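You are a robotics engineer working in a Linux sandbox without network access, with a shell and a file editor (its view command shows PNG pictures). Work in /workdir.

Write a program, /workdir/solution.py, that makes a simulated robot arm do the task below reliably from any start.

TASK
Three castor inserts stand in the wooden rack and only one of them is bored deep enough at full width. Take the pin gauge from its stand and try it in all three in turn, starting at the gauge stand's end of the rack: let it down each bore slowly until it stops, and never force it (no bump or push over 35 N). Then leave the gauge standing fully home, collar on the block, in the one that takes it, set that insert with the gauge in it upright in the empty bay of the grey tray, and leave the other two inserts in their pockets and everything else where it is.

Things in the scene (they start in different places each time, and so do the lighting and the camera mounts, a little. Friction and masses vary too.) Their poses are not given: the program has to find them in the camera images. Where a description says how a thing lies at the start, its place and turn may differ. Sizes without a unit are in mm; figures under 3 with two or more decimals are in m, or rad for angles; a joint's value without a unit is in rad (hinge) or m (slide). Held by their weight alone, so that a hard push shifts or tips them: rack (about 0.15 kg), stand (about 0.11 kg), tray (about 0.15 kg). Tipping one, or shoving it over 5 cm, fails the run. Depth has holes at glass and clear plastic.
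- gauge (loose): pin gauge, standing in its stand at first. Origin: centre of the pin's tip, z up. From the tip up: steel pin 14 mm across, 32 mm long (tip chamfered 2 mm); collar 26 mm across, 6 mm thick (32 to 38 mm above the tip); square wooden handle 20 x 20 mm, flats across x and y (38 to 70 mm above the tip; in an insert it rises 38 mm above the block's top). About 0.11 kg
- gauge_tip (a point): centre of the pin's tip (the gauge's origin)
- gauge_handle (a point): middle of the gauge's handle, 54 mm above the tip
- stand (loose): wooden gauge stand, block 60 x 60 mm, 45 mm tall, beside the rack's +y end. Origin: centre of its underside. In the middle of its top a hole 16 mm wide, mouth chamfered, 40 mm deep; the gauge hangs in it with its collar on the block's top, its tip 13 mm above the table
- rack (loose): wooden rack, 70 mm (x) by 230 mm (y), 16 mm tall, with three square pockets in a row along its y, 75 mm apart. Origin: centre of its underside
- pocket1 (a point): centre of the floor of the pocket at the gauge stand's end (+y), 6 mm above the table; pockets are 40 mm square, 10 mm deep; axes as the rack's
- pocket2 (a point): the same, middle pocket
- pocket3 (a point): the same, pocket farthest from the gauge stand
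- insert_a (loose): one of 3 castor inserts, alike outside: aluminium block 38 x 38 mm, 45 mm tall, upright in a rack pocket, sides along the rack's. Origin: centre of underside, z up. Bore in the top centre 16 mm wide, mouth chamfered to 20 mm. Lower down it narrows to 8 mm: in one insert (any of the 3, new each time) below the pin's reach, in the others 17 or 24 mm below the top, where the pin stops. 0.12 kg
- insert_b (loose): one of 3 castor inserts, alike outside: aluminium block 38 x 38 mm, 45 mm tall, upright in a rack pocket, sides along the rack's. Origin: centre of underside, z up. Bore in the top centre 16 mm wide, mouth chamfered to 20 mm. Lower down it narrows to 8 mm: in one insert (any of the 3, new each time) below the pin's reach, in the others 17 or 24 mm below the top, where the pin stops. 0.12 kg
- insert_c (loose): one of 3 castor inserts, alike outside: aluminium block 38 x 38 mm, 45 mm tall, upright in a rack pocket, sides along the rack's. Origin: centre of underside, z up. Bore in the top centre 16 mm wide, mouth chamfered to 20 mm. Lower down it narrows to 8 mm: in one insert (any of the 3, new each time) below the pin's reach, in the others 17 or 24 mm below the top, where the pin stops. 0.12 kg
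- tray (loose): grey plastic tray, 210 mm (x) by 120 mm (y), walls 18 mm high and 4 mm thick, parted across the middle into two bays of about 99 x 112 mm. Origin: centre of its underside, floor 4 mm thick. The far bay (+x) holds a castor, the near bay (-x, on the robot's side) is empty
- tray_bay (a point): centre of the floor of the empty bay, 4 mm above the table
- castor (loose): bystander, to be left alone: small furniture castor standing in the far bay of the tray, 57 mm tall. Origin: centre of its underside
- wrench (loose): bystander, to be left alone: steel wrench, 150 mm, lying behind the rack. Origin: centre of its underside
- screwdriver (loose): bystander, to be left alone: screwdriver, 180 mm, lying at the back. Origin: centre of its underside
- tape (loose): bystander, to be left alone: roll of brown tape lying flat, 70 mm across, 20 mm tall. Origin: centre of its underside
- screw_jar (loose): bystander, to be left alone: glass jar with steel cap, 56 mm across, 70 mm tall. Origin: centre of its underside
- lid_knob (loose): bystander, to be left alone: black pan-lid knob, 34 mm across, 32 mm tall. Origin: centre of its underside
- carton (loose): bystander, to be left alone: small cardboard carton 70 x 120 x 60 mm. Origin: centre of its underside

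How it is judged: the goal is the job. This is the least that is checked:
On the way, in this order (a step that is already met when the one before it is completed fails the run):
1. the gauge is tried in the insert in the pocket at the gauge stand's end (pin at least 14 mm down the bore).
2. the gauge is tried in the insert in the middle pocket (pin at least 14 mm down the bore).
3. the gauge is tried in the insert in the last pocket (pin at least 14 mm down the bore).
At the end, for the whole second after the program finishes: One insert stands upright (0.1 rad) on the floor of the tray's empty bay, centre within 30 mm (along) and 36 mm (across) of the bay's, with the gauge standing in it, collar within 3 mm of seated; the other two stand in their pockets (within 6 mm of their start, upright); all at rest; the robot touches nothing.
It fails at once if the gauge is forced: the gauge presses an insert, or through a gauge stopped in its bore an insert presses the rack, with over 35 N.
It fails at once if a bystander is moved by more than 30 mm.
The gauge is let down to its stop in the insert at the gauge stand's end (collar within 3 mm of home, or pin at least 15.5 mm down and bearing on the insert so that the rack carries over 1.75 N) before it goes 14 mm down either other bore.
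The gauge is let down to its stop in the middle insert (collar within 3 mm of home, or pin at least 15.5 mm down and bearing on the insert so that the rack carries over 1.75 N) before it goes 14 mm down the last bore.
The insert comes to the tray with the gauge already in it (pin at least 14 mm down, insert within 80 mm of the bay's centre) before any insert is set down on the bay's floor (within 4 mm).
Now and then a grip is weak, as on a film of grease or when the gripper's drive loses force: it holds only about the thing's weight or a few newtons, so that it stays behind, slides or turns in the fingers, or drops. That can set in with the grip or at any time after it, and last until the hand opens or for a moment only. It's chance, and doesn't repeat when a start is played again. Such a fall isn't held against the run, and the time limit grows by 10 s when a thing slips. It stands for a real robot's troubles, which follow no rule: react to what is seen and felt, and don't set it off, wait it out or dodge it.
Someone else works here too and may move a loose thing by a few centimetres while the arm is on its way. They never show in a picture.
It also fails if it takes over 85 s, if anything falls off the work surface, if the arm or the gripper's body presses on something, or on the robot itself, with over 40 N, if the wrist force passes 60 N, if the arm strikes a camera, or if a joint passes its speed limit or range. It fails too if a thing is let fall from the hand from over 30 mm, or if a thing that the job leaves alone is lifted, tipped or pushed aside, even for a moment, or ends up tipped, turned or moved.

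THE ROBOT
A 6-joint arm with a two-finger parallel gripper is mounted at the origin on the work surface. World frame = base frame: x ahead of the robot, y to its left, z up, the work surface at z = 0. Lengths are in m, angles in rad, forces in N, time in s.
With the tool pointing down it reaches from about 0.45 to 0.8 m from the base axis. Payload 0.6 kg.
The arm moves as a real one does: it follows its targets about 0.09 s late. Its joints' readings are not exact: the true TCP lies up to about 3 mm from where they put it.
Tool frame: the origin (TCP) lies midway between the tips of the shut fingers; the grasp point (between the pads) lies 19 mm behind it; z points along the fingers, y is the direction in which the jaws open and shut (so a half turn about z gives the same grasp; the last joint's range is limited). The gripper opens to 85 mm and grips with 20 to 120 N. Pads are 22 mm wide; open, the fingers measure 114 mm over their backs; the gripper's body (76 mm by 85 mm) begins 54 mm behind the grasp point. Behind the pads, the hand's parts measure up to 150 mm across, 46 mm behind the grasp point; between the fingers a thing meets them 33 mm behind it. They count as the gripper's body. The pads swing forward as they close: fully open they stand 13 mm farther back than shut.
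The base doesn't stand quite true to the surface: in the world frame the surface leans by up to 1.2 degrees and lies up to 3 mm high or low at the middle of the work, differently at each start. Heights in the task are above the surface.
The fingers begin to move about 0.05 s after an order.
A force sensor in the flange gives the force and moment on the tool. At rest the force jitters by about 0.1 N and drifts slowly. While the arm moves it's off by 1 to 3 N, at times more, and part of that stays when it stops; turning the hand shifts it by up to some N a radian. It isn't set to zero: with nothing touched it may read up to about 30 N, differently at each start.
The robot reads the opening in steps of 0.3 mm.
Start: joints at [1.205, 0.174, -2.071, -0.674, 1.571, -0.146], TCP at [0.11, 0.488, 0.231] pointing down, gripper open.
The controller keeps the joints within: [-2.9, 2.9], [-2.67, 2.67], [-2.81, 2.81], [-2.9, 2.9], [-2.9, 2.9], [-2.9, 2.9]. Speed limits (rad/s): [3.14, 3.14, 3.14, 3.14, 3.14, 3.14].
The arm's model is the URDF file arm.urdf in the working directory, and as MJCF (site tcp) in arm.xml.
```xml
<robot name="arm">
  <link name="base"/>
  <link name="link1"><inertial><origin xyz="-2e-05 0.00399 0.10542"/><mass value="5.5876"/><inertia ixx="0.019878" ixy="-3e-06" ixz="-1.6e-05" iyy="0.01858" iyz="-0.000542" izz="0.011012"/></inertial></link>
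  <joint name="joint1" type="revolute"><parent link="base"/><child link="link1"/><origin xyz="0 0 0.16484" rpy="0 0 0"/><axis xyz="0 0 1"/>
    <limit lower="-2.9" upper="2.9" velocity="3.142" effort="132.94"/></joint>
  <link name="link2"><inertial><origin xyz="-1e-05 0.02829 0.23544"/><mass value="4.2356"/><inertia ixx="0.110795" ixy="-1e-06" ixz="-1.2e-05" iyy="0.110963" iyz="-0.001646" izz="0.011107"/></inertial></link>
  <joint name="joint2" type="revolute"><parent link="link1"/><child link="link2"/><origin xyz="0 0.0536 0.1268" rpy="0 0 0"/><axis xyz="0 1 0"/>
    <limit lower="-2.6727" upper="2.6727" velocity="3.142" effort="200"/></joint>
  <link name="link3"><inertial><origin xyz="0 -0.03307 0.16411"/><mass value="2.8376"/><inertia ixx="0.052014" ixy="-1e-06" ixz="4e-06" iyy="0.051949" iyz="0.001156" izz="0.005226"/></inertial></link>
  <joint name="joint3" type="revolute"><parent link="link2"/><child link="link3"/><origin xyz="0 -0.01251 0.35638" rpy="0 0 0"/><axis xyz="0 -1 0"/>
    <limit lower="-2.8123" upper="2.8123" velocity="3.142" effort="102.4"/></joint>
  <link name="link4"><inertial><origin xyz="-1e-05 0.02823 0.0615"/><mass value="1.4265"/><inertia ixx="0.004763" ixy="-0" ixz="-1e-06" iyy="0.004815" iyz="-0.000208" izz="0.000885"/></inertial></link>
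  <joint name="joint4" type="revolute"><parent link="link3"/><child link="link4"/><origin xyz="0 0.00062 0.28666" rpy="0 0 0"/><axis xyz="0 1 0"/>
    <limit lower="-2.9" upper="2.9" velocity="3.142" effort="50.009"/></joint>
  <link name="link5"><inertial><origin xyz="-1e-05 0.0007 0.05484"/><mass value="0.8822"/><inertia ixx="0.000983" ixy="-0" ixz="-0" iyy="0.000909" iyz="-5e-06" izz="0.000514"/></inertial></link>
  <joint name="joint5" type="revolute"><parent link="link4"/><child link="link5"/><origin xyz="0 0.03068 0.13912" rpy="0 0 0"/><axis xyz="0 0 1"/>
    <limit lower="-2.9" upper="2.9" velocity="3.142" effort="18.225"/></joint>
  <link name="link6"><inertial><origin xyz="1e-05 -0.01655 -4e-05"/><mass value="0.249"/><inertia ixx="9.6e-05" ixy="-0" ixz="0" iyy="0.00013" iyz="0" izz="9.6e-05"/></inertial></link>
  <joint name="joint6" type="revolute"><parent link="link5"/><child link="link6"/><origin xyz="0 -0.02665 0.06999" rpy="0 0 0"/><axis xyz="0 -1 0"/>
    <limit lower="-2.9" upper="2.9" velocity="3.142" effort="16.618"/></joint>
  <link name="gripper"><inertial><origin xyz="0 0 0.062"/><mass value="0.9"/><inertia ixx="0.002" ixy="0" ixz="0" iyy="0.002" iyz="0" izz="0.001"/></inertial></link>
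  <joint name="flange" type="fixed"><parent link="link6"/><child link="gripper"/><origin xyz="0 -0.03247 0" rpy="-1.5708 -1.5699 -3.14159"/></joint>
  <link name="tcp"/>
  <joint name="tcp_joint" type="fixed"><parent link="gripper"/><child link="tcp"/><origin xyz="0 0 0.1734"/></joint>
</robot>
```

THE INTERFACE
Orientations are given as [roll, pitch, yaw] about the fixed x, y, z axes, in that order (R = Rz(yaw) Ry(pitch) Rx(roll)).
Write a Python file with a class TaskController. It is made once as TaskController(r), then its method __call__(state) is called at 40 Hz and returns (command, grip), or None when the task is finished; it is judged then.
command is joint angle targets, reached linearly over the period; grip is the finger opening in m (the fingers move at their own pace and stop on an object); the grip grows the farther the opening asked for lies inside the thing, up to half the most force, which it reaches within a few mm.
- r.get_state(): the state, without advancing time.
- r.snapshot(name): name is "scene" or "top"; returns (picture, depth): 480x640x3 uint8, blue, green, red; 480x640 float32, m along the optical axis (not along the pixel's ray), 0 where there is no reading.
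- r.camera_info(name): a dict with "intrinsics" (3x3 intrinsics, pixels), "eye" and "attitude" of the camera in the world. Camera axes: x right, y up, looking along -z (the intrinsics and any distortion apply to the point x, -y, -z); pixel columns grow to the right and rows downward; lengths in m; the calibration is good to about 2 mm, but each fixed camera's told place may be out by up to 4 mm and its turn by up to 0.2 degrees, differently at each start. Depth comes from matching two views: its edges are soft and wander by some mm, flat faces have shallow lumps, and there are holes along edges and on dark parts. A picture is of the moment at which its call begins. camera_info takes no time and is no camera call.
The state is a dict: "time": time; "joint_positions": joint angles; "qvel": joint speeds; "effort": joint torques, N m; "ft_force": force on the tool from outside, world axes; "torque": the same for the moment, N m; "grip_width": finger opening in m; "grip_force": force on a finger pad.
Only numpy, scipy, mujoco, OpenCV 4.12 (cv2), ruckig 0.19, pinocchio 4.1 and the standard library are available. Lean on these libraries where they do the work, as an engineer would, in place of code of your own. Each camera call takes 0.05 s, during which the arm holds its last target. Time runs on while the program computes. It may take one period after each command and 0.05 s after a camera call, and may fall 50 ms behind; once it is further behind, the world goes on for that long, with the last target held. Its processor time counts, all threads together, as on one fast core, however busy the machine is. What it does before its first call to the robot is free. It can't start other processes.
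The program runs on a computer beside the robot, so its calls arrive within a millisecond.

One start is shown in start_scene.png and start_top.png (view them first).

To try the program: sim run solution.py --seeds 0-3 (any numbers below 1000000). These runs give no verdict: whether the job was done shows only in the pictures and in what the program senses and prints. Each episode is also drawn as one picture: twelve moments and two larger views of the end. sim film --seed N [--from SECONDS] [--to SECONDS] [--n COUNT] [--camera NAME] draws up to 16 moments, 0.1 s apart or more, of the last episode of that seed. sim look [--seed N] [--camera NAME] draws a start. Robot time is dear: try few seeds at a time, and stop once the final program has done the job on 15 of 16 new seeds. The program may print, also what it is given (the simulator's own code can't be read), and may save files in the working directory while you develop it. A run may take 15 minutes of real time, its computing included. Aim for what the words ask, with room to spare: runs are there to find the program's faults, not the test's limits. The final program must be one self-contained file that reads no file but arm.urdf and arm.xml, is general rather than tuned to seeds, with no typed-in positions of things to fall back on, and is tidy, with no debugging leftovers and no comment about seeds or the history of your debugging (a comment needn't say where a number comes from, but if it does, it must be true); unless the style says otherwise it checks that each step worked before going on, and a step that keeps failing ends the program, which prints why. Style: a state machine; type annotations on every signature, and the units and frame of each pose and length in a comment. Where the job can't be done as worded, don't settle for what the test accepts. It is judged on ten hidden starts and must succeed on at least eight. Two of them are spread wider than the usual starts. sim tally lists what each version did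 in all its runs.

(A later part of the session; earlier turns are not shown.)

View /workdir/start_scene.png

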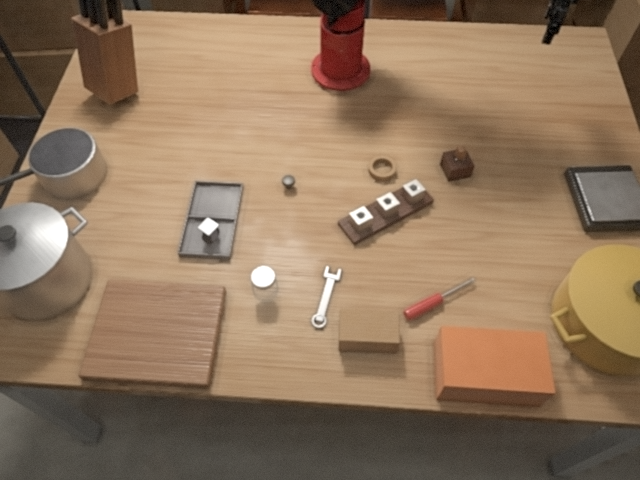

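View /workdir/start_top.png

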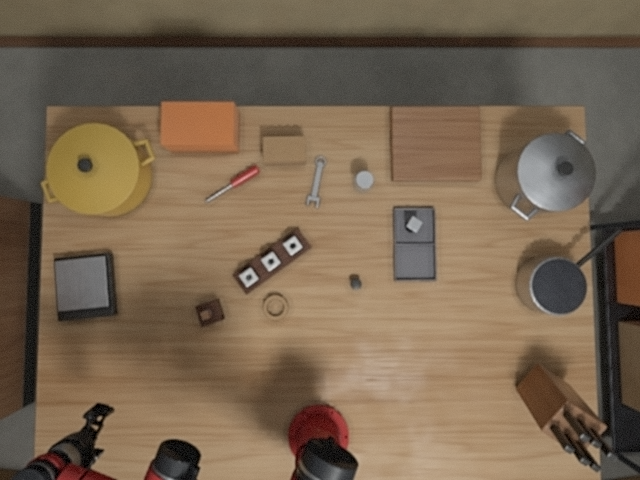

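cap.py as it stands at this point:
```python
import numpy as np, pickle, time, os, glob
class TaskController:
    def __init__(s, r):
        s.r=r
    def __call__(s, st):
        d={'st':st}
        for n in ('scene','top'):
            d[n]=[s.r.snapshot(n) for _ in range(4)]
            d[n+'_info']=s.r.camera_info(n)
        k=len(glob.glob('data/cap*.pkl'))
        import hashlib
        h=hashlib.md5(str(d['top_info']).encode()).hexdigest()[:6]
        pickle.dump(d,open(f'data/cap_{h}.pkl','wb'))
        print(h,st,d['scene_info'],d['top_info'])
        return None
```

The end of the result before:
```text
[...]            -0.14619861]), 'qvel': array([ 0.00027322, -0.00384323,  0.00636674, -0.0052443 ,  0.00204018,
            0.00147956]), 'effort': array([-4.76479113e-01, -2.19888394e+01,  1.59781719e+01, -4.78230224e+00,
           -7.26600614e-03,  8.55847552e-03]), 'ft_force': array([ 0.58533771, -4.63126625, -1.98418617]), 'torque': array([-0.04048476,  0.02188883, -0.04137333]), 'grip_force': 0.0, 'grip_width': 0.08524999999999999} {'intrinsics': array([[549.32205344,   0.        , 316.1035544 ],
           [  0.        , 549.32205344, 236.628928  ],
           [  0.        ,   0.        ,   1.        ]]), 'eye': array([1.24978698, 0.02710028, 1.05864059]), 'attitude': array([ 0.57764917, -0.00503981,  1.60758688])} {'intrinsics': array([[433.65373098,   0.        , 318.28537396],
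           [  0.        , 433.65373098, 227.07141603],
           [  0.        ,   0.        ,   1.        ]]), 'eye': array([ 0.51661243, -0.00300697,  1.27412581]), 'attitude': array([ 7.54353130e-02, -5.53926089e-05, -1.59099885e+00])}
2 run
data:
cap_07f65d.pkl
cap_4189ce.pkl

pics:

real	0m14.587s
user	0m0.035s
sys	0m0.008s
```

```bash
cd /workdir; sed -i 's/print(h.*/print(h)/' cap.py; sim run cap.py --seeds 2-11 | grep -v peaks | tr '\n' ' '; 
cat > viz.py <<'E'
import numpy as np, pickle, cv2, glob
from scipy.spatial.transform import Rotation as Rot
def cloud(dep,info):
    K=info['intrinsics'];R=Rot.from_euler('xyz',info['attitude']).as_matrix()
    v,u=np.mgrid[:480,:640]
    p=np.stack([(u-K[0,2])/K[0,0]*dep,-(v-K[1,2])/K[1,1]*dep,-dep],-1)
    return p@R.T+info['eye']
if __name__=='__main__':
    fs=sorted(glob.glob('data/cap*.pkl'))
    ims=[pickle.load(open(f,'rb'))['top'][0][0][90:400,100:540] for f in fs]
    cv2.imwrite('v.png',np.vstack([np.hstack(ims[i:i+3]) for i in range(0,12,3)]))
    ims=[pickle.load(open(f,'rb'))['scene'][0][0][70:380,120:560] for f in fs]
    cv2.imwrite('v2.png',np.vstack([np.hstack(ims[i:i+3]) for i in range(0,12,3)]))
    print(fs)
E
python viz.py
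```

View /workdir/v.png

View /workdir/v2.png

```text
seed 2: ran (1.7 s)   printed:     ca55df seed 3: ran (1.7 s)   printed:     76fa3b seed 4: ran (1.7 s)   printed:     911965 seed 5: ran (1.7 s)   printed:     f61ef7 seed 6: ran (1.7 s)   printed:     c58efd seed 7: ran (1.82 s, 0.12 s of it while the program computed)   printed:     353e0f seed 8: ran (1.7 s)   printed:     b7d326 seed 9: ran (1.7 s)   printed:     4c0b80 seed 10: ran (1.7 s)   printed:     a29b1a seed 11: ran (1.7 s)   printed:     7e8d8c 10 run ['data/cap_07f65d.pkl', 'data/cap_353e0f.pkl', 'data/cap_4189ce.pkl', 'data/cap_4c0b80.pkl', 'data/cap_76fa3b.pkl', 'data/cap_7e8d8c.pkl', 'data/cap_911965.pkl', 'data/cap_a29b1a.pkl', 'data/cap_b7d326.pkl', 'data/cap_c58efd.pkl', 'data/cap_ca55df.pkl', 'data/cap_f61ef7.pkl']
```

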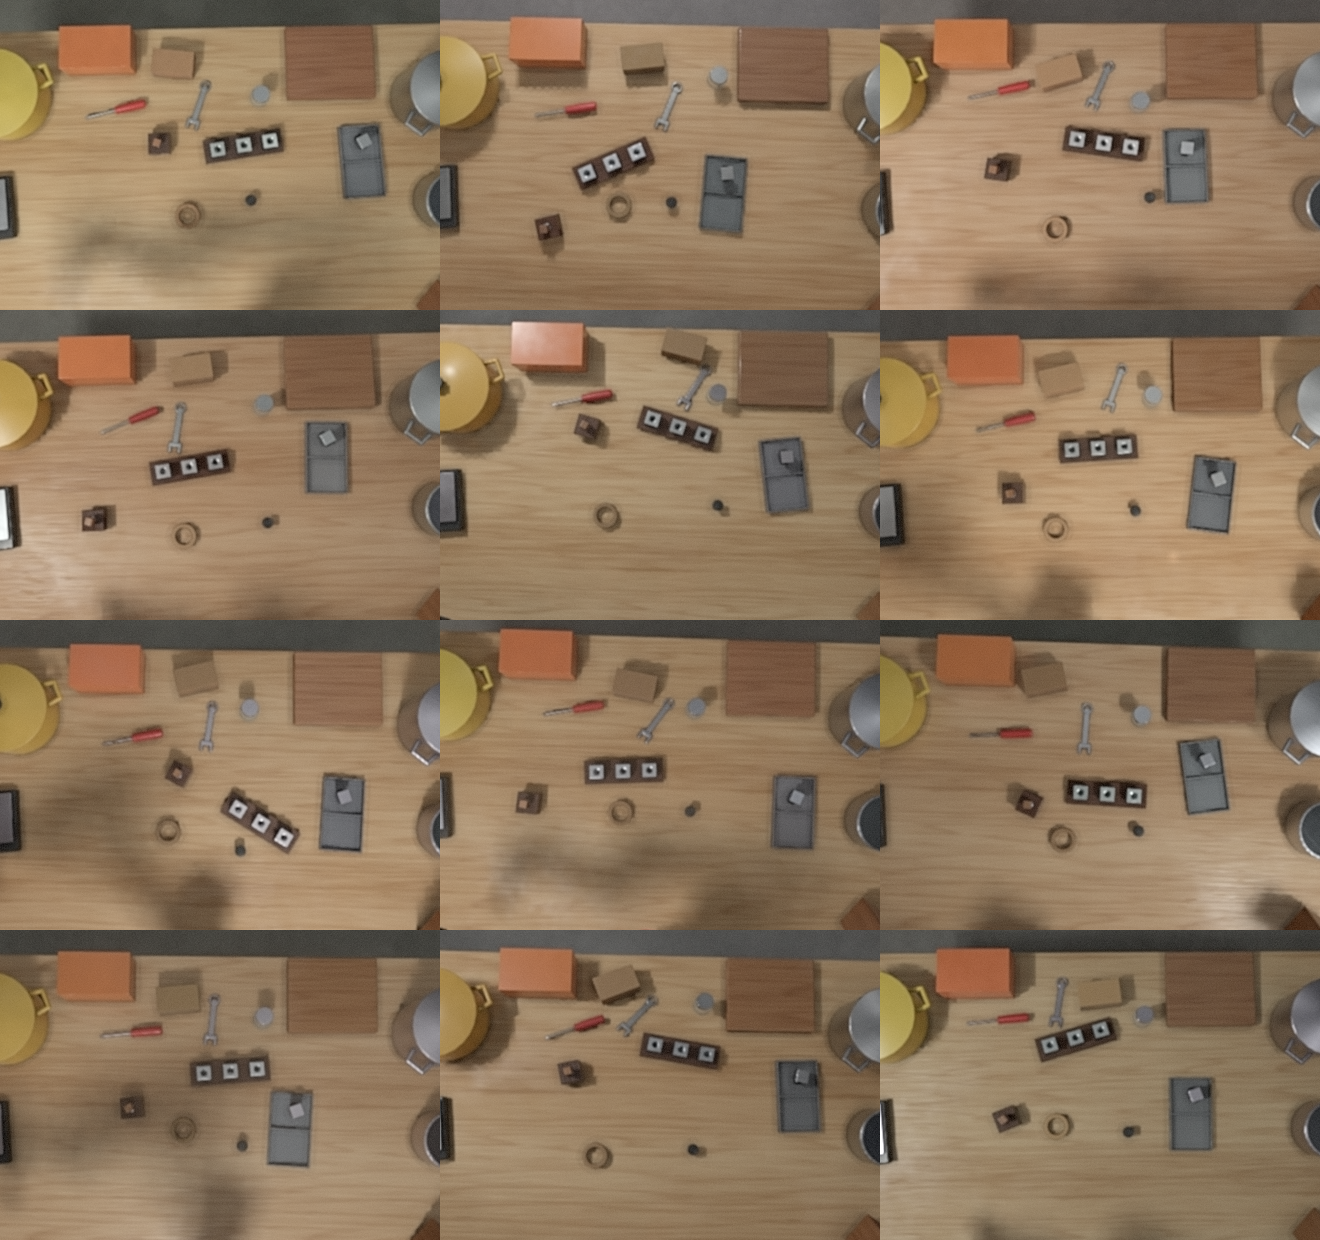

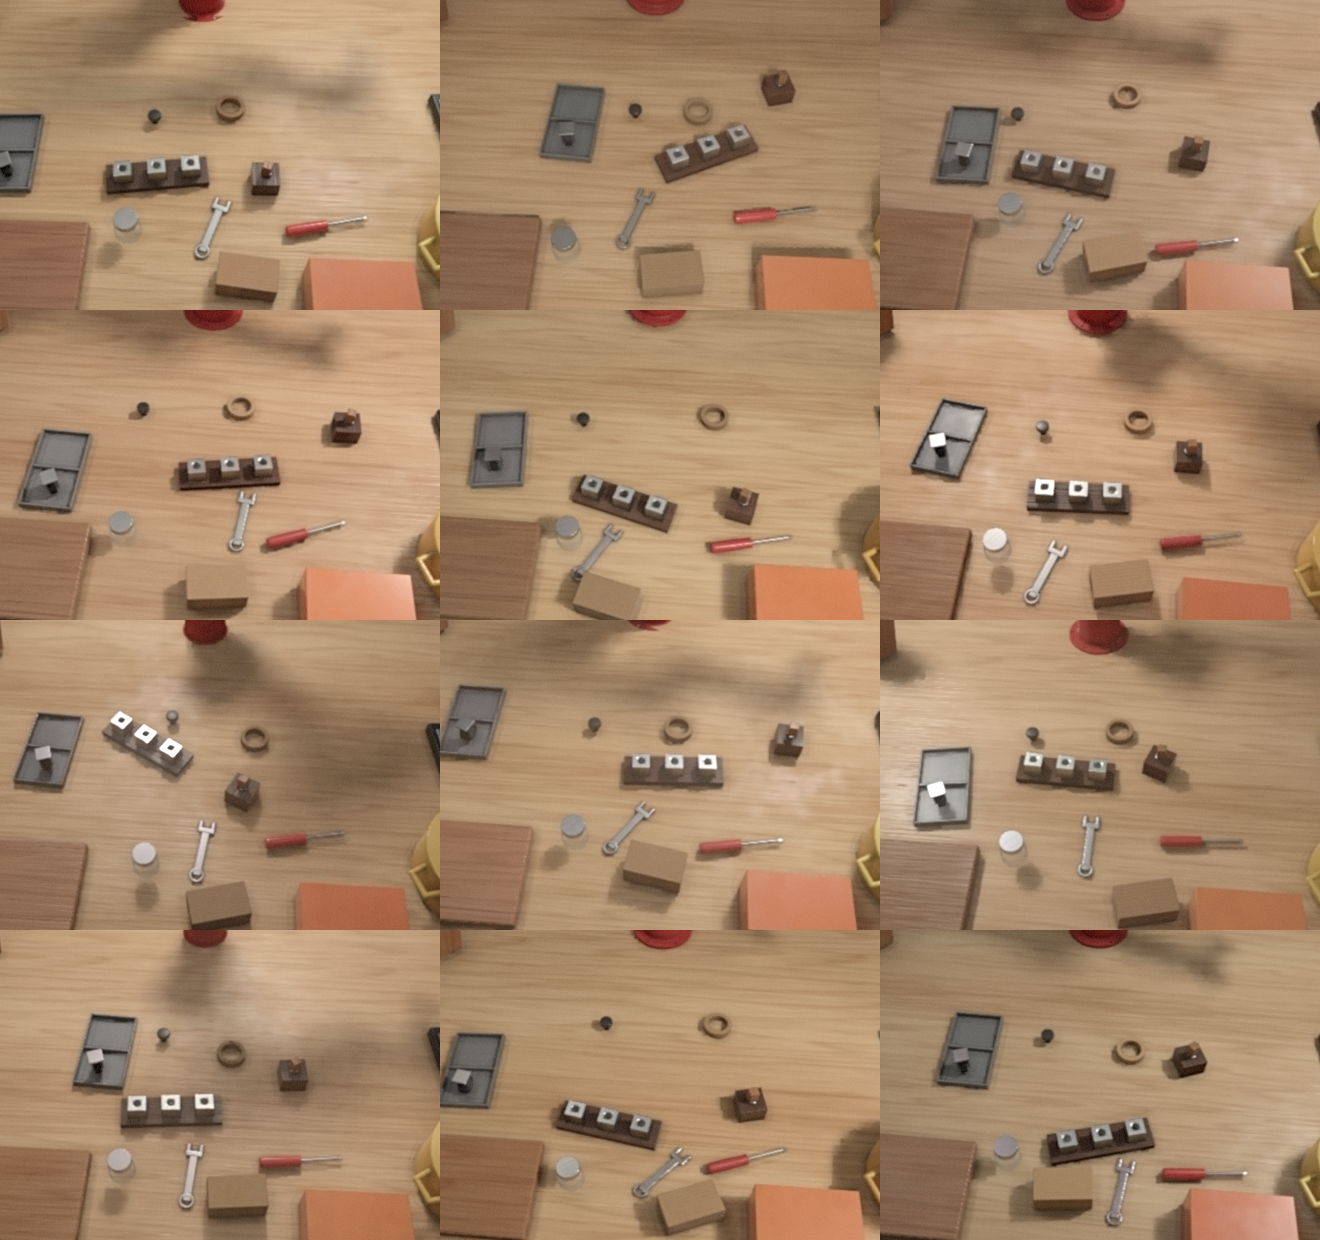

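```bash
cd /workdir; cat > viz2.py <<'E'
from viz import *
fs=sorted(glob.glob('data/cap*.pkl'))
def plane(P,ok):
    m=ok&(P[...,0]>.3)&(P[...,0]<.85)&(abs(P[...,1])<.45)&(abs(P[...,2])<.025)
    Q=P[m];A=np.c_[Q[:,:2],np.ones(len(Q))];w=np.ones(len(Q),bool)
    for t in (.01,.005,.003,.003):
        c=np.linalg.lstsq(A[w],Q[w,2],rcond=None)[0];w=abs(A@c-Q[:,2])<t
    return c,np.std((A@c-Q[:,2])[w])
if __name__=='__main__':
  for f in fs:
    d=pickle.load(open(f,'rb'))
    o=[]
    for n in('top','scene'):
        P=cloud(d[n][0][1],d[n+'_info']);c,s=plane(P,d[n][0][1]>0)
        dd=d[n][0][1]-d[n][1][1]; ok=(d[n][0][1]>0)&(d[n][1][1]>0)
        o.append(f'{np.degrees(c[:2]).round(2)} z={1e3*(c[2]+.6*c[0]):.1f} s={s*1e3:.2f} rep={1.48*np.median(abs(dd[ok]))*1e3:.2f}')
    print(f,o)
  d=pickle.load(open(fs[2],'rb'))
  rows=[]
  for n,sl in(('top',np.s_[200:300,195:395]),('scene',np.s_[185:285,165:365+0])):
    if n=='scene': sl=np.s_[185:285,250:450+0]
    im=np.mean([x[0] for x in d[n]],0).astype(np.uint8)
    P=cloud(d[n][0][1],d[n+'_info']);c,s=plane(P,d[n][0][1]>0)
    h=P[...,2]-P[...,:2]@c[:2]-c[2]
    hc=cv2.applyColorMap(np.clip((h+.005)/.095*255,0,255).astype(np.uint8),cv2.COLORMAP_TURBO);hc[d[n][0][1]==0]=255
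    rows+= [im[sl],hc[sl]]
  cv2.imwrite('v.png',cv2.resize(np.vstack([np.hstack(rows[:2]),np.hstack(rows[2:])]),None,fx=4,fy=4,interpolation=cv2.INTER_NEAREST))
E
python viz2.py
```

View /workdir/v.png

```text
data/cap_07f65d.pkl ['[-1.09  0.09] z=4.8 s=1.65 rep=5.24', '[-0.76  0.01] z=-1.8 s=1.64 rep=5.01']
data/cap_353e0f.pkl ['[0.66 0.8 ] z=1.7 s=1.64 rep=5.16', '[0.37 0.92] z=3.7 s=1.63 rep=4.98']
data/cap_4189ce.pkl ['[0.12 0.62] z=1.6 s=1.64 rep=5.09', '[-0.15  0.66] z=3.9 s=1.66 rep=5.23']
data/cap_4c0b80.pkl ['[-0.72 -0.44] z=4.1 s=1.65 rep=5.30', '[-0.77 -0.3 ] z=-1.4 s=1.64 rep=5.11']
data/cap_76fa3b.pkl ['[1.27 0.14] z=2.6 s=1.64 rep=5.26', '[1.29 0.22] z=-6.4 s=1.65 rep=5.27']
data/cap_7e8d8c.pkl ['[ 0.38 -0.56] z=-3.7 s=1.67 rep=5.45', '[ 0.4  -0.48] z=-2.5 s=1.64 rep=5.20']
data/cap_911965.pkl ['[-0.75 -0.42] z=-8.7 s=1.66 rep=5.47', '[-0.86 -0.15] z=7.9 s=1.65 rep=5.31']
data/cap_a29b1a.pkl ['[-0.78  0.48] z=-3.6 s=1.66 rep=5.33', '[-0.52  0.46] z=-5.3 s=1.64 rep=5.22']
data/cap_b7d326.pkl ['[-0.21 -0.2 ] z=-5.4 s=1.65 rep=5.24', '[-0.34 -0.35] z=1.1 s=1.64 rep=5.21']
data/cap_c58efd.pkl ['[-0.79 -0.05] z=6.2 s=1.65 rep=5.20', '[-0.69  0.09] z=2.7 s=1.64 rep=5.23']
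data/cap_ca55df.pkl ['[0.49 0.8 ] z=3.5 s=1.64 rep=5.28', '[0.39 0.87] z=-3.4 s=1.64 rep=5.30']
data/cap_f61ef7.pkl ['[0.02 0.9 ] z=0.8 s=1.66 rep=5.20', '[0.   0.83] z=2.5 s=1.64 rep=5.14']
```

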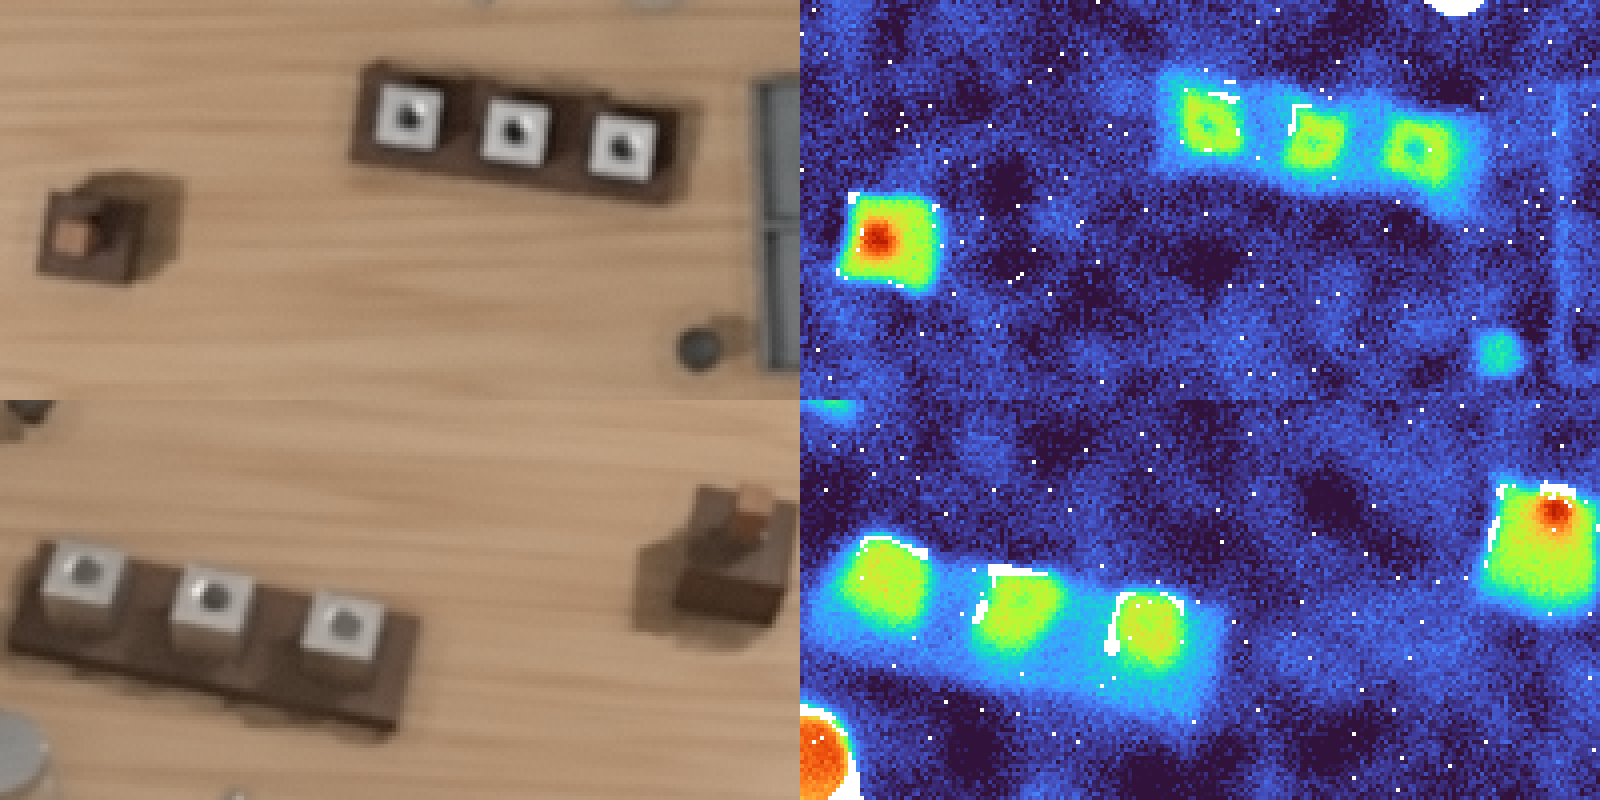

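```bash
cd /workdir; cat > viz3.py <<'E'
from viz2 import *
rows=[]
for f in fs:
    d=pickle.load(open(f,'rb'));row=[]
    for n in('top','scene'):
        dep=np.median([x[1] for x in d[n]],0)
        P=cloud(dep,d[n+'_info']);c,s=plane(P,dep>0)
        h=P[...,2]-P[...,:2]@c[:2]-c[2]
        m=(P[...,0]>.35)&(P[...,0]<.72)&(P[...,1]>.1)&(P[...,1]<.42)&(h<.1)&(dep>0)
        g=cv2.blur(np.where(m,h,0).astype(np.float32),(5,5));v,u=np.unravel_index(g.argmax(),g.shape)
        if n=='top':print(P[v,u].round(3))
        im=d[n][0][0][v-17:v+27,u-22:u+22]
        row.append(cv2.resize((255*(im/255.)**.7).astype(np.uint8),None,fx=6,fy=6,interpolation=cv2.INTER_CUBIC))
    rows.append(np.hstack(row))
cv2.imwrite('v.png',np.vstack([np.hstack(rows[i:i+3]) for i in range(0,12,3)]))
E
python viz3.py
```

View /workdir/v.png

```text
[0.596 0.163 0.09 ]
[0.355 0.309 0.069]
[0.523 0.263 0.086]
[0.421 0.343 0.084]
[0.643 0.213 0.082]
[0.479 0.247 0.07 ]
[0.569 0.11  0.072]
[0.447 0.344 0.082]
[0.467 0.169 0.073]
[0.498 0.221 0.089]
[0.594 0.231 0.088]
[0.459 0.245 0.083]
```

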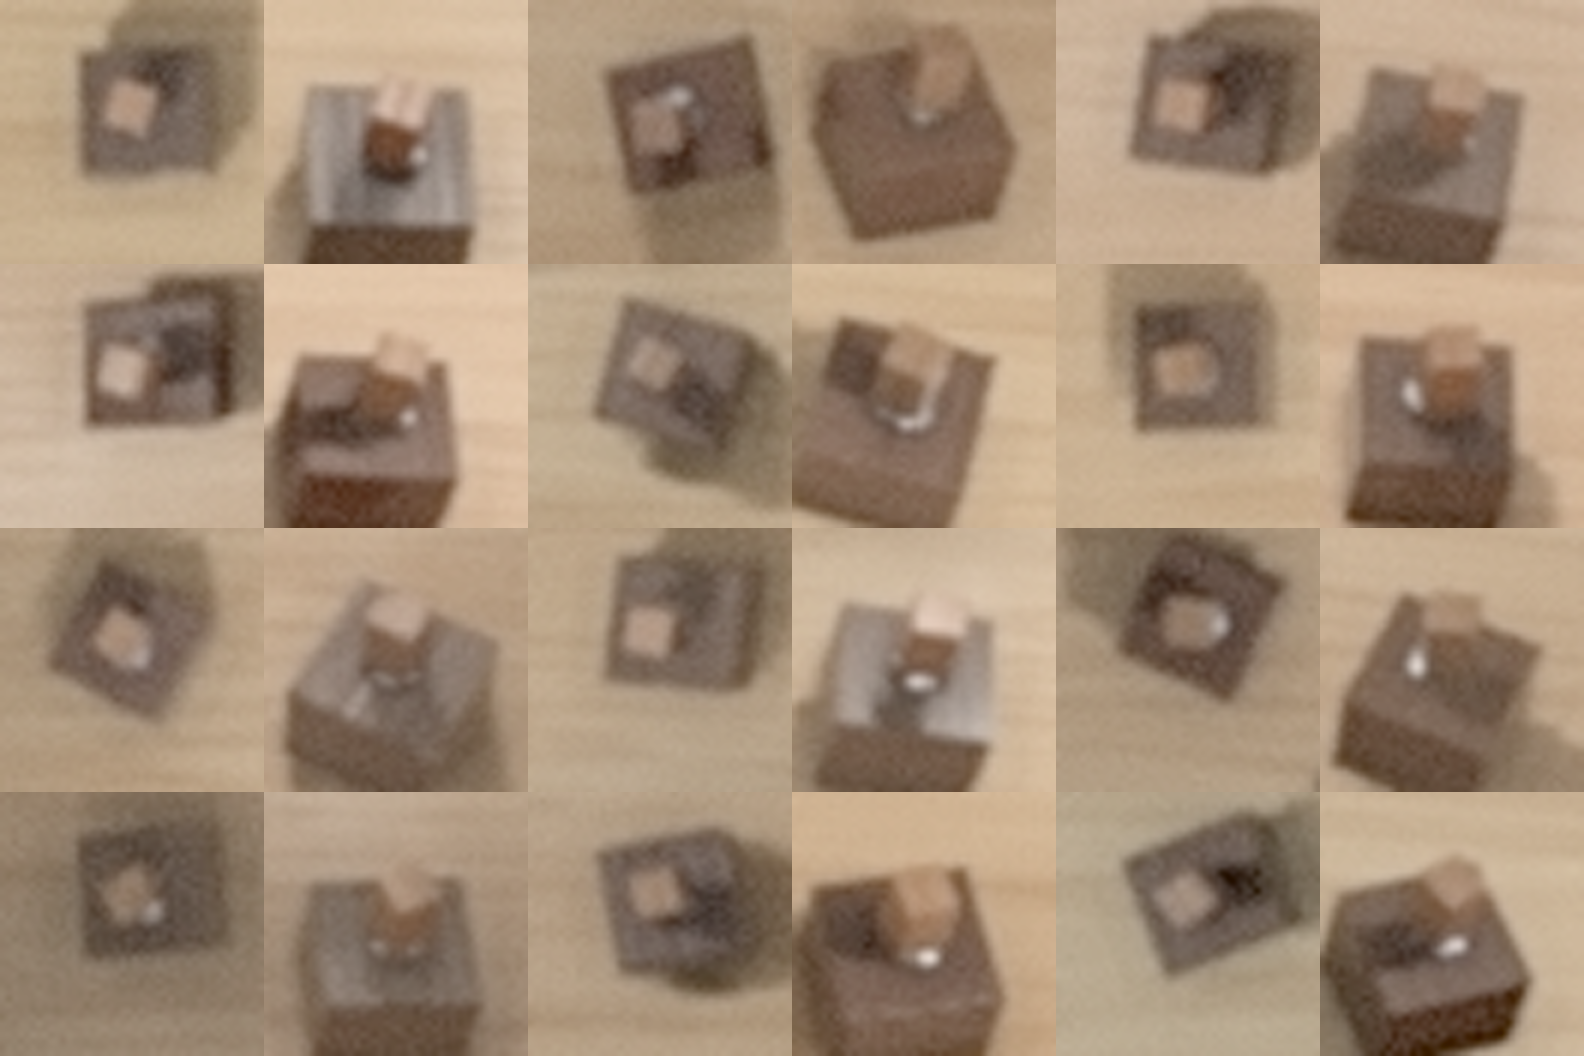

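```bash
cd /workdir; cat > p_head.py <<'E'
from __future__ import annotations

from collections.abc import Callable, Generator, Sequence
from dataclasses import dataclass
from enum import Enum, auto
from typing import Any

import cv2
import mujoco
import numpy as np
import ruckig
from scipy import optimize
from scipy.spatial.transform import Rotation

Array = np.ndarray
cv2.setNumThreads(1)

# Sizes from the task description, m. Heights (_Z) are above the table.
PIN_LENGTH = 0.032
COLLAR_TOP = 0.038  # above the pin's tip
GAUGE_LENGTH = 0.070
HANDLE_WIDTH = 0.020
STAND_WIDTH = 0.060
STAND_Z = 0.045
RACK_SIZE = (0.070, 0.230, 0.016)
POCKET_PITCH = 0.075
POCKET_Z = 0.006
INSERT_WIDTH = 0.038
INSERT_HEIGHT = 0.045
INSERT_Z = POCKET_Z + INSERT_HEIGHT
TRAY_SIZE = (0.210, 0.120, 0.018)
BAY_OFFSET = 0.0515  # from the tray's centre to a bay's
BAY_Z = 0.004
HANDLE_RISE = GAUGE_LENGTH - PIN_LENGTH  # of a seated gauge above its block
E
cat > p_vis.py <<'E'


# --------------------------------------------------------------------------- vision

MAP_ORIGIN = np.array([0.20, -0.56])  # table frame xy of map cell (0, 0), m
MAP_SHAPE = (180, 280)  # cells along x and y
MAP_CELL = 0.004  # m


class Failure(Exception):
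    """A step that cannot be made to work."""


def turn(yaw: float) -> Array:
    """Rotation by yaw (rad) about z."""
    c, s = np.cos(yaw), np.sin(yaw)
    return np.array([[c, -s, 0.0], [s, c, 0.0], [0.0, 0.0, 1.0]])


def wrap(angle: float, period: float) -> float:
    """The angle (rad) nearest zero that equals this one modulo period."""
    return (angle + period / 2) % period - period / 2


def offset(place: Array, x: float, y: float) -> Array:
    """The place that lies at (x, y) m in the axes of another."""
    return place + turn(place[2]) @ [x, y, 0.0]


@dataclass
class Box:
    """An upright box in a thing's own frame, m."""

    size: Sequence[float]  # along x, y, z
    foot: Sequence[float] = (0.0, 0.0, 0.0)  # centre of the underside

    def bounds(self) -> tuple[Array, Array]:
        low = np.array(self.foot) - np.array(self.size) * [0.5, 0.5, 0.0]
        return low, low + self.size

    def edges(self, step: float) -> tuple[Array, Array]:
        """Points about step (m) apart along the twelve edges, and the edges' directions."""
        corners = self.bounds()
        points, tangents = [], []
        for axis in range(3):
            count = int(self.size[axis] / step)
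            along = np.linspace(corners[0][axis], corners[1][axis], count + 2)[1:-1]
            a, b = (axis + 1) % 3, (axis + 2) % 3
            for first in corners:
                for second in corners:
                    edge = np.empty((count, 3))
                    edge[:, axis], edge[:, a], edge[:, b] = along, first[a], second[b]
                    points.append(edge)
                    tangents.append(np.tile(np.eye(3)[axis], (count, 1)))
        return np.vstack(points), np.vstack(tangents)

    def hides(self, points: Array, eye: Array) -> Array:
        """Which points the box hides from the eye (both in the thing's frame, m)."""
        low, high = self.bounds()
        rays = eye - points + 1e-12
        t0, t1 = (low + 1e-4 - points) / rays, (high - 1e-4 - points) / rays
        enter, leave = np.minimum(t0, t1).max(1), np.maximum(t0, t1).min(1)
        return (enter < leave) & (leave > 0)


@dataclass
class Shape:
    """A thing as the cameras see it: boxes whose edges count, and boxes that only hide."""

    boxes: Sequence[Box]
    step: float  # between edge points, m
    screens: Sequence[Box] = ()

    def visible_edges(self, place: Array, eye: Array) -> tuple[Array, Array]:
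        """Edge points (m) and directions, own frame, seen from eye (table frame, m)."""
        points, tangents = map(np.vstack, zip(*(box.edges(self.step) for box in self.boxes)))
        own_eye = turn(place[2]).T @ (eye - [place[0], place[1], 0.0])
        hidden = np.any([box.hides(points, own_eye) for box in (*self.boxes, *self.screens)], 0)
        return points[~hidden], tangents[~hidden]


def handle_box(block_z: float) -> Box:
    """The handle of a gauge whose collar is at block_z (m above the table)."""
    length = GAUGE_LENGTH - COLLAR_TOP
    return Box((HANDLE_WIDTH, HANDLE_WIDTH, length), (0.0, 0.0, block_z + HANDLE_RISE - length))


def insert_box(y: float, floor_z: float) -> Box:
    """An insert at y (m, own frame) standing at floor_z (m above the table)."""
    return Box((INSERT_WIDTH, INSERT_WIDTH, INSERT_HEIGHT), (0.0, y, floor_z))


STAND = Shape([Box((STAND_WIDTH, STAND_WIDTH, STAND_Z))], 0.003, [handle_box(STAND_Z)])
RACK = Shape([Box(RACK_SIZE), *(insert_box(k * POCKET_PITCH, POCKET_Z) for k in (1, 0, -1))], 0.004)
TRAY = Shape([Box(TRAY_SIZE)], 0.006)


class View:
    """One camera's picture, with the camera's pose in the table frame."""

    def __init__(self, picture: Array, depth: Array, intrinsics: Array, eye: Array, axes: Array) -> None:
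        self.picture = picture  # float32 BGR
        self.depth = depth  # m along the optical axis, 0 where unknown
        self.intrinsics = intrinsics
        self.eye = eye  # table frame, m
        self.axes = axes  # columns: image right, image down, forward; table frame
        smooth = cv2.GaussianBlur(picture, (0, 0), 0.6)
        du, dv = (cv2.Scharr(smooth, cv2.CV_32F, *order, scale=1 / 32) for order in ((1, 0), (0, 1)))
        mean = np.full((1, 3), 1 / 3)
        self.tensor = cv2.merge([cv2.transform(m, mean) for m in (du * du, du * dv, dv * dv)])

    def project(self, points: Array) -> Array:
        """Pixels (column, row) of points in the table frame (m)."""
        pixels = (points - self.eye) @ self.axes @ self.intrinsics.T
        return pixels[..., :2] / pixels[..., 2:]

    def cloud(self) -> Array:
        """Table frame points (m) of all pixels that have a depth."""
        rows, columns = np.nonzero(self.depth)
        rays = np.column_stack([columns, rows, np.ones(len(rows))]) @ np.linalg.inv(self.intrinsics).T
        return (rays * self.depth[rows, columns, None]) @ self.axes.T + self.eye

    def sample(self, image: Array, points: Array, method: int = cv2.INTER_LINEAR) -> Array:
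        """The image's values where a 2-D array of table frame points (m) appears."""
        return cv2.remap(image, self.project(points).astype(np.float32), None, method)

    def edge_score(self, edges: tuple[Array, Array], yaw: float, spots: Array) -> Array:
        """Mean contrast across a thing's edges for each of its spots (table frame xy, m)."""
        points, tangents = (part @ turn(yaw).T for part in edges)
        middle = points + np.append(spots.mean(0), 0.0)
        along = self.project(middle + 1e-3 * tangents) - self.project(middle)
        length = np.linalg.norm(along, axis=1)
        nu, nv = along[:, 1] / length, -along[:, 0] / length
        moved = points + np.pad(spots, ((0, 0), (0, 1)))[:, None]
        tensor = self.sample(self.tensor, moved, cv2.INTER_CUBIC if len(spots) == 1 else cv2.INTER_LINEAR)
        energy = tensor[..., 0] * nu * nu + 2 * tensor[..., 1] * nu * nv + tensor[..., 2] * nv * nv
        return (np.maximum(energy, 0.0) + 1.0) ** 0.25 @ length / length.sum()

    def fit(self, shape: Shape, guess: Array, reach: float, swing: float) -> tuple[Array, float]:
        """Best place within reach (m) and swing (rad) of the guess, and its edge score."""
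        steps = np.arange(-reach, reach + 1e-6, 0.003)
        spots = guess[:2] + np.stack(np.meshgrid(steps, steps), -1).reshape(-1, 2)
        points, tangents = shape.visible_edges(guess, self.eye)
        yaw_step = 0.006 / np.linalg.norm(points[:, :2], axis=1).max()
        yaws = guess[2] + np.linspace(-swing, swing, 2 * int(np.ceil(swing / yaw_step)) + 1)
        thin = max(1, len(points) // 80)
        scores = np.array([self.edge_score((points[::thin], tangents[::thin]), yaw, spots) for yaw in yaws])
        best_yaw, best_spot = np.unravel_index(scores.argmax(), scores.shape)
        start = np.append(spots[best_spot], yaws[best_yaw])
        edges = shape.visible_edges(start, self.eye)
        unit = np.array([0.002, 0.002, yaw_step / 3])

        def cost(change: Array) -> float:
            place = start + change * unit
            return -self.edge_score(edges, place[2], place[None, :2])[0]

        simplex = np.vstack([np.zeros(3), np.eye(3)])
        result = optimize.minimize(cost, np.zeros(3), method="Nelder-Mead",
                                   options={"initial_simplex": simplex, "xatol": 0.03, "fatol": 1.0})
        return start + result.x * unit, -result.fun


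def fit_surface(points: Array) -> Array:
    """Coefficients (a, b, c) of the table z = a x + b y + c in the points' frame, m."""
    x, y, z = points.T
    points = points[(x > 0.25) & (x < 0.85) & (np.abs(y) < 0.45) & (np.abs(z) < 0.03)][::5]
    design = np.column_stack([points[:, :2], np.ones(len(points))])
    keep = np.ones(len(points), bool)
    for tolerance in (0.012, 0.008, 0.008, 0.008):
        plane = np.linalg.lstsq(design[keep], points[keep, 2], rcond=None)[0]
        keep = np.abs(design @ plane - points[:, 2]) < tolerance
    return plane


def map_grid() -> Array:
    """Table frame xy (m) of every map cell."""
    return MAP_ORIGIN + MAP_CELL * np.moveaxis(np.indices(MAP_SHAPE), 0, -1)


def height_map(view: View) -> Array:
    """Height above the table (m) of each map cell; zero where nothing low is seen."""
    points = view.cloud()
    plane = fit_surface(points)
    heights = points[:, 2] - points[:, :2] @ plane[:2] - plane[2]
    cells = np.rint((points[:, :2] - MAP_ORIGIN) / MAP_CELL).astype(int)
    keep = np.all((cells >= 0) & (cells < MAP_SHAPE), 1) & (heights < 0.2)
    index, size = np.ravel_multi_index(cells[keep].T, MAP_SHAPE), np.prod(MAP_SHAPE)
    total, count = (cv2.GaussianBlur(np.bincount(index, weights, size).reshape(MAP_SHAPE), (5, 5), 0.7)
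                    for weights in (heights[keep], np.ones(len(index))))
    return (total / np.maximum(count, 1e-3)).astype(np.float32)


def grey_map(view: View) -> Array:
    """How grey each map cell is: 0 for the table's own warmth of colour, 1 for none."""
    floor = np.pad(map_grid(), ((0, 0), (0, 0), (0, 1)), constant_values=TRAY_SIZE[2] / 2)
    colour = view.sample(view.picture, floor) + 5.0
    warmth = np.log(colour[..., 2] / colour[..., 0])
    return np.clip((1.0 - warmth / np.median(warmth) - 0.3) / 0.4, 0.0, 1.0).astype(np.float32)


def match(layers: Sequence[tuple[Array, Sequence[Box]]], margin: float, period: float) -> Array:
    """The place at which the boxes' tops best explain the maps they are paired with.

    The first box is the footprint, with margin (m) of bare table round it; the thing looks
    the same after a turn by period (rad).
    """
    half = np.array(layers[0][1][0].size[:2]) / 2 + margin
    radius = int(np.linalg.norm(half) / MAP_CELL) + 1
    grid = MAP_CELL * (np.moveaxis(np.indices((2 * radius + 1,) * 2), 0, -1) - radius)
    padded = [cv2.copyMakeBorder(image, *[radius] * 4, cv2.BORDER_REPLICATE) for image, _ in layers]
    best_cost, best = np.inf, np.zeros(3)
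    for yaw in np.arange(-period / 2, period / 2, np.radians(10)):
        own = grid @ turn(yaw)[:2, :2]
        mask = np.all(np.abs(own) < half, -1).astype(np.float32)
        cost = 0.0
        for image, (_, boxes) in zip(padded, layers):
            template = np.zeros(mask.shape, np.float32)
            for low, high in (box.bounds() for box in boxes):
                template[np.all((own > low[:2]) & (own < high[:2]), -1)] = high[2]
            template = cv2.GaussianBlur(template, (0, 0), 1.0)
            cost = cost + cv2.matchTemplate(image, template, cv2.TM_SQDIFF, mask=mask) / mask.sum()
        cell = np.unravel_index(cost.argmin(), cost.shape)
        if cost[cell] < best_cost:
            best_cost, best = cost[cell], np.append(MAP_ORIGIN + MAP_CELL * np.array(cell), yaw)
    return best


def find_roughly(top: View) -> dict[str, Array]:
    """Places of the stand, rack and tray from the top view, good to about a centimetre."""
    heights = height_map(top)
    grey_level = 0.03  # a wholly grey cell weighs as much as this height does, m
    grey = grey_map(top) * grey_level
    stand_grey = [Box((STAND_WIDTH, STAND_WIDTH, 0.0))]
    tray_grey = [Box((*TRAY_SIZE[:2], grey_level))]
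    tray_floor = [Box((*TRAY_SIZE[:2], 2 * BAY_Z))]
    return {
        "stand": match([(heights, [*STAND.boxes, *STAND.screens])], 0.02, np.pi / 2),
        "rack": match([(heights, RACK.boxes)], 0.012, np.pi),
        "tray": match([(grey, tray_grey), (heights, tray_floor)], 0.015, np.pi),
    }
E
cat > t_vis.py <<'E'
exec(open('p_head.py').read()+open('p_vis.py').read())
import glob,pickle,time
def mk(d,n,k=(0,1)):
    i=d[n+'_info'];ax=Rotation.from_euler('xyz',i['attitude']).as_matrix()@np.diag([1,-1,-1])
    return View(np.mean([d[n][j][0] for j in k],0).astype(np.float32),d[n][k[0]][1],i['intrinsics'],i['eye'].copy(),ax)
def draw(v,sh,pl,S=4,w=60):
    p,_=sh.visible_edges(pl,v.eye);px=v.project(p@turn(pl[2]).T+[pl[0],pl[1],0]);c=px.mean(0).astype(int)
    im=cv2.getRectSubPix(v.picture,(2*w+1,2*w+1),(float(c[0]),float(c[1])))
    im=cv2.resize((255*(im/255)**.7).astype(np.uint8),None,fx=S,fy=S,interpolation=cv2.INTER_CUBIC)
    for q in (px-c+w+.5)*S-.5: cv2.circle(im,tuple(np.rint(q).astype(int)),0 if S<4 else 1,(0,255,0),-1)
    return cv2.resize(im,(200,200),interpolation=cv2.INTER_AREA)
if __name__=='__main__':
  rows=[]
  for f in sorted(glob.glob('data/cap*.pkl')):
    d=pickle.load(open(f,'rb'));t=time.time()
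    vs=[mk(d,'top'),mk(d,'scene')]
    pl=np.mean([fit_surface(v.cloud()) for v in vs],0); z0=pl[2]+.58*pl[0]; pl[2]-=z0*.7
    n=np.array([-pl[0],-pl[1],1]);R=Rotation.align_vectors([n/np.linalg.norm(n)],[[0,0,1]])[0].as_matrix()
    for v in vs: v.eye=R.T@(v.eye-[0,0,pl[2]]);v.axes=R.T@v.axes
    r=find_roughly(vs[0]);t1=time.time();row=[];s=''
    for nm,sh,w in(('stand',STAND,22),('rack',RACK,60),('tray',TRAY,60)):
        a,sa=vs[0].fit(sh,r[nm],.015,.2);b,sb=vs[1].fit(sh,a,.018,.05)
        s+=f' {nm} r{((a-r[nm])*[1e3,1e3,57]).round(0)} d{((b-a)*[1e3,1e3,57]).round(1)} {sa:.1f} {sb:.1f}'
        row+=[draw(vs[0],sh,a,w=w),draw(vs[1],sh,b,w=w)]
        if nm=='stand':
            H=Shape([handle_box(STAND_Z)],.002)
            ha,_=vs[0].fit(H,a,0,.78);hb,_=vs[1].fit(H,b,0,.78)
            s+=f' H{((ha-a)[:2]*1e3).round(1)}{((hb-b)[:2]*1e3).round(1)} {wrap(ha[2],np.pi/2)*57:.0f} {wrap(hb[2],np.pi/2)*57:.0f}'
            row+=[draw(vs[0],H,ha,S=8,w=12),draw(vs[1],H,hb,S=8,w=12)]
    print(f[9:15],f'{t1-t:.2f} {time.time()-t1:.2f}',s);rows.append(np.hstack(row))
  cv2.imwrite('v.png',np.vstack(rows[:6]));cv2.imwrite('v2.png',np.vstack(rows[6:]))
E
sed -i '1s/.*/import sys;exec(open("p_head.py").read()+open("p_vis.py").read())/' t_vis.py; OMP_NUM_THREADS=1 python t_vis.py
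```

View /workdir/v.png

```text
07f65d 5.71 0.18  stand r[-0. -3.  6.] d[ 4.  -4.2  0. ] 3.6 4.1 H[-0.4  3.1][ 2.8 -1.5] -23 -13 rack r[ 2.  0. -2.] d[ 5.4 -4.8 -0.1] 5.0 4.2 tray r[1. 5. 3.] d[ 4.2 -3.5  0.1] 3.1 3.4
353e0f 3.13 0.19  stand r[ 2. -0. -0.] d[-1.3  5.  -1.2] 3.9 3.4 H[2.4 0.5][ 0.2 -0.7] 2 16 rack r[-1. -1. -5.] d[-0.5  3.3 -0.1] 4.5 3.7 tray r[-3. -1. -4.] d[ 1.8  5.6 -0.1] 3.7 3.4
4189ce 1.93 0.23  stand r[ 4. -1. -3.] d[-13.4   1.1  -0.9] 3.7 3.9 H[-1.2  1.6][ 0.2 -0.1] -11 -19 rack r[3. 0. 1.] d[-11.6  -0.8   0.1] 5.1 3.8 tray r[  1. -15.   1.] d[-11.8   7.8   0.4] 3.3 3.4
4c0b80 1.60 0.21  stand r[ 3.  0. 10.] d[-10.2   1.9  -5.3] 4.0 4.4 H[-4.5  3.4][ 1.1 -0.7] -25 -30 rack r[-1.  2. -1.] d[-6.1  2.4  0.1] 4.9 4.5 tray r[ -3. -14.  -2.] d[-1.8 12.3  0.1] 3.0 3.6
76fa3b 1.58 0.23  stand r[-1. -3.  0.] d[ 1.6  2.  -0.1] 3.3 3.9 H[0.9 1.2][2.5 0.3] -31 -16 rack r[2. 1. 4.] d[ 2.5  2.5 -0. ] 4.7 4.3 tray r[ 1.  5. -3.] d[ 6.7 -4.2  0.6] 3.0 3.6
7e8d8c 1.66 0.17  stand r[ 0. -2.  6.] d[ 1.7 -1.3 -0.8] 3.9 4.2 H[-1.   0.2][0.4 1.1] 9 2 rack r[-1.  2.  3.] d[ 2.3 -1.7 -0.1] 4.9 4.8 tray r[3. 4. 2.] d[ 0.5 -1.8  0.2] 4.4 4.7
911965 1.95 0.24  stand r[-1. -0. -1.] d[-5.   3.  -0.8] 3.4 3.0 H[-2.4 -1.7][ 1.2 -0.4] -20 -37 rack r[ 2.  1. -1.] d[-3.4 -1.   0.8] 4.7 4.1 tray r[3. 5. 6.] d[-2.3 -1.8  0.1] 4.1 4.1
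a29b1a 1.39 0.19  stand r[ 4. -2. 11.] d[-1.8  3.4 -1. ] 3.4 3.7 H[-1.8  0.4][2.8 1.1] 5 -18 rack r[ 2. -4.  4.] d[ 0.2  3.9 -0.4] 4.3 3.9 tray r[ 0.  8. -1.] d[4.4 1.4 0.1] 2.7 3.2
b7d326 2.08 0.33  stand r[ 6. -3. -9.] d[ 2.2 -0.   0.9] 3.7 3.9 H[-3.2 -3.4][0.4 0.6] -0 5 rack r[ 1.  2. -2.] d[ 4.9 -0.1 -0.2] 4.9 3.9 tray r[ 5.  5. -2.] d[ 1.8 -2.2 -0.1] 3.9 4.3
c58efd 1.93 0.30  stand r[ 2. -3.  1.] d[ 1.8  2.3 -0.7] 2.8 3.4 H[-2.8 -0. ][ 1.2 -0.9] 17 27 rack r[ 1. -1.  5.] d[ 2.8  2.  -0. ] 4.0 4.5 tray r[ 2.  3. -3.] d[ 2.6  4.1 -0.3] 3.6 4.1
ca55df 1.69 0.27  stand r[-4. -1. -2.] d[-4.   3.1 -0.7] 2.9 3.8 H[1.  2.3][1.9 1. ] 14 10 rack r[1. 1. 1.] d[-4.4  3.4  0.1] 4.5 4.3 tray r[ -2. -11.   2.] d[-2.4  7.4 -0.2] 3.0 3.5
f61ef7 1.70 0.25  stand r[ 3. -5. -4.] d[-1.2 -1.6  0.2] 3.9 4.5 H[-0.7  3.2][1.8 2.1] 36 34 rack r[ 0.  3. -4.] d[ 1.  -1.1  0.3] 4.9 4.5 tray r[ 1. -3.  0.] d[ 3.2 -6.4 -1.1] 3.1 3.8
```

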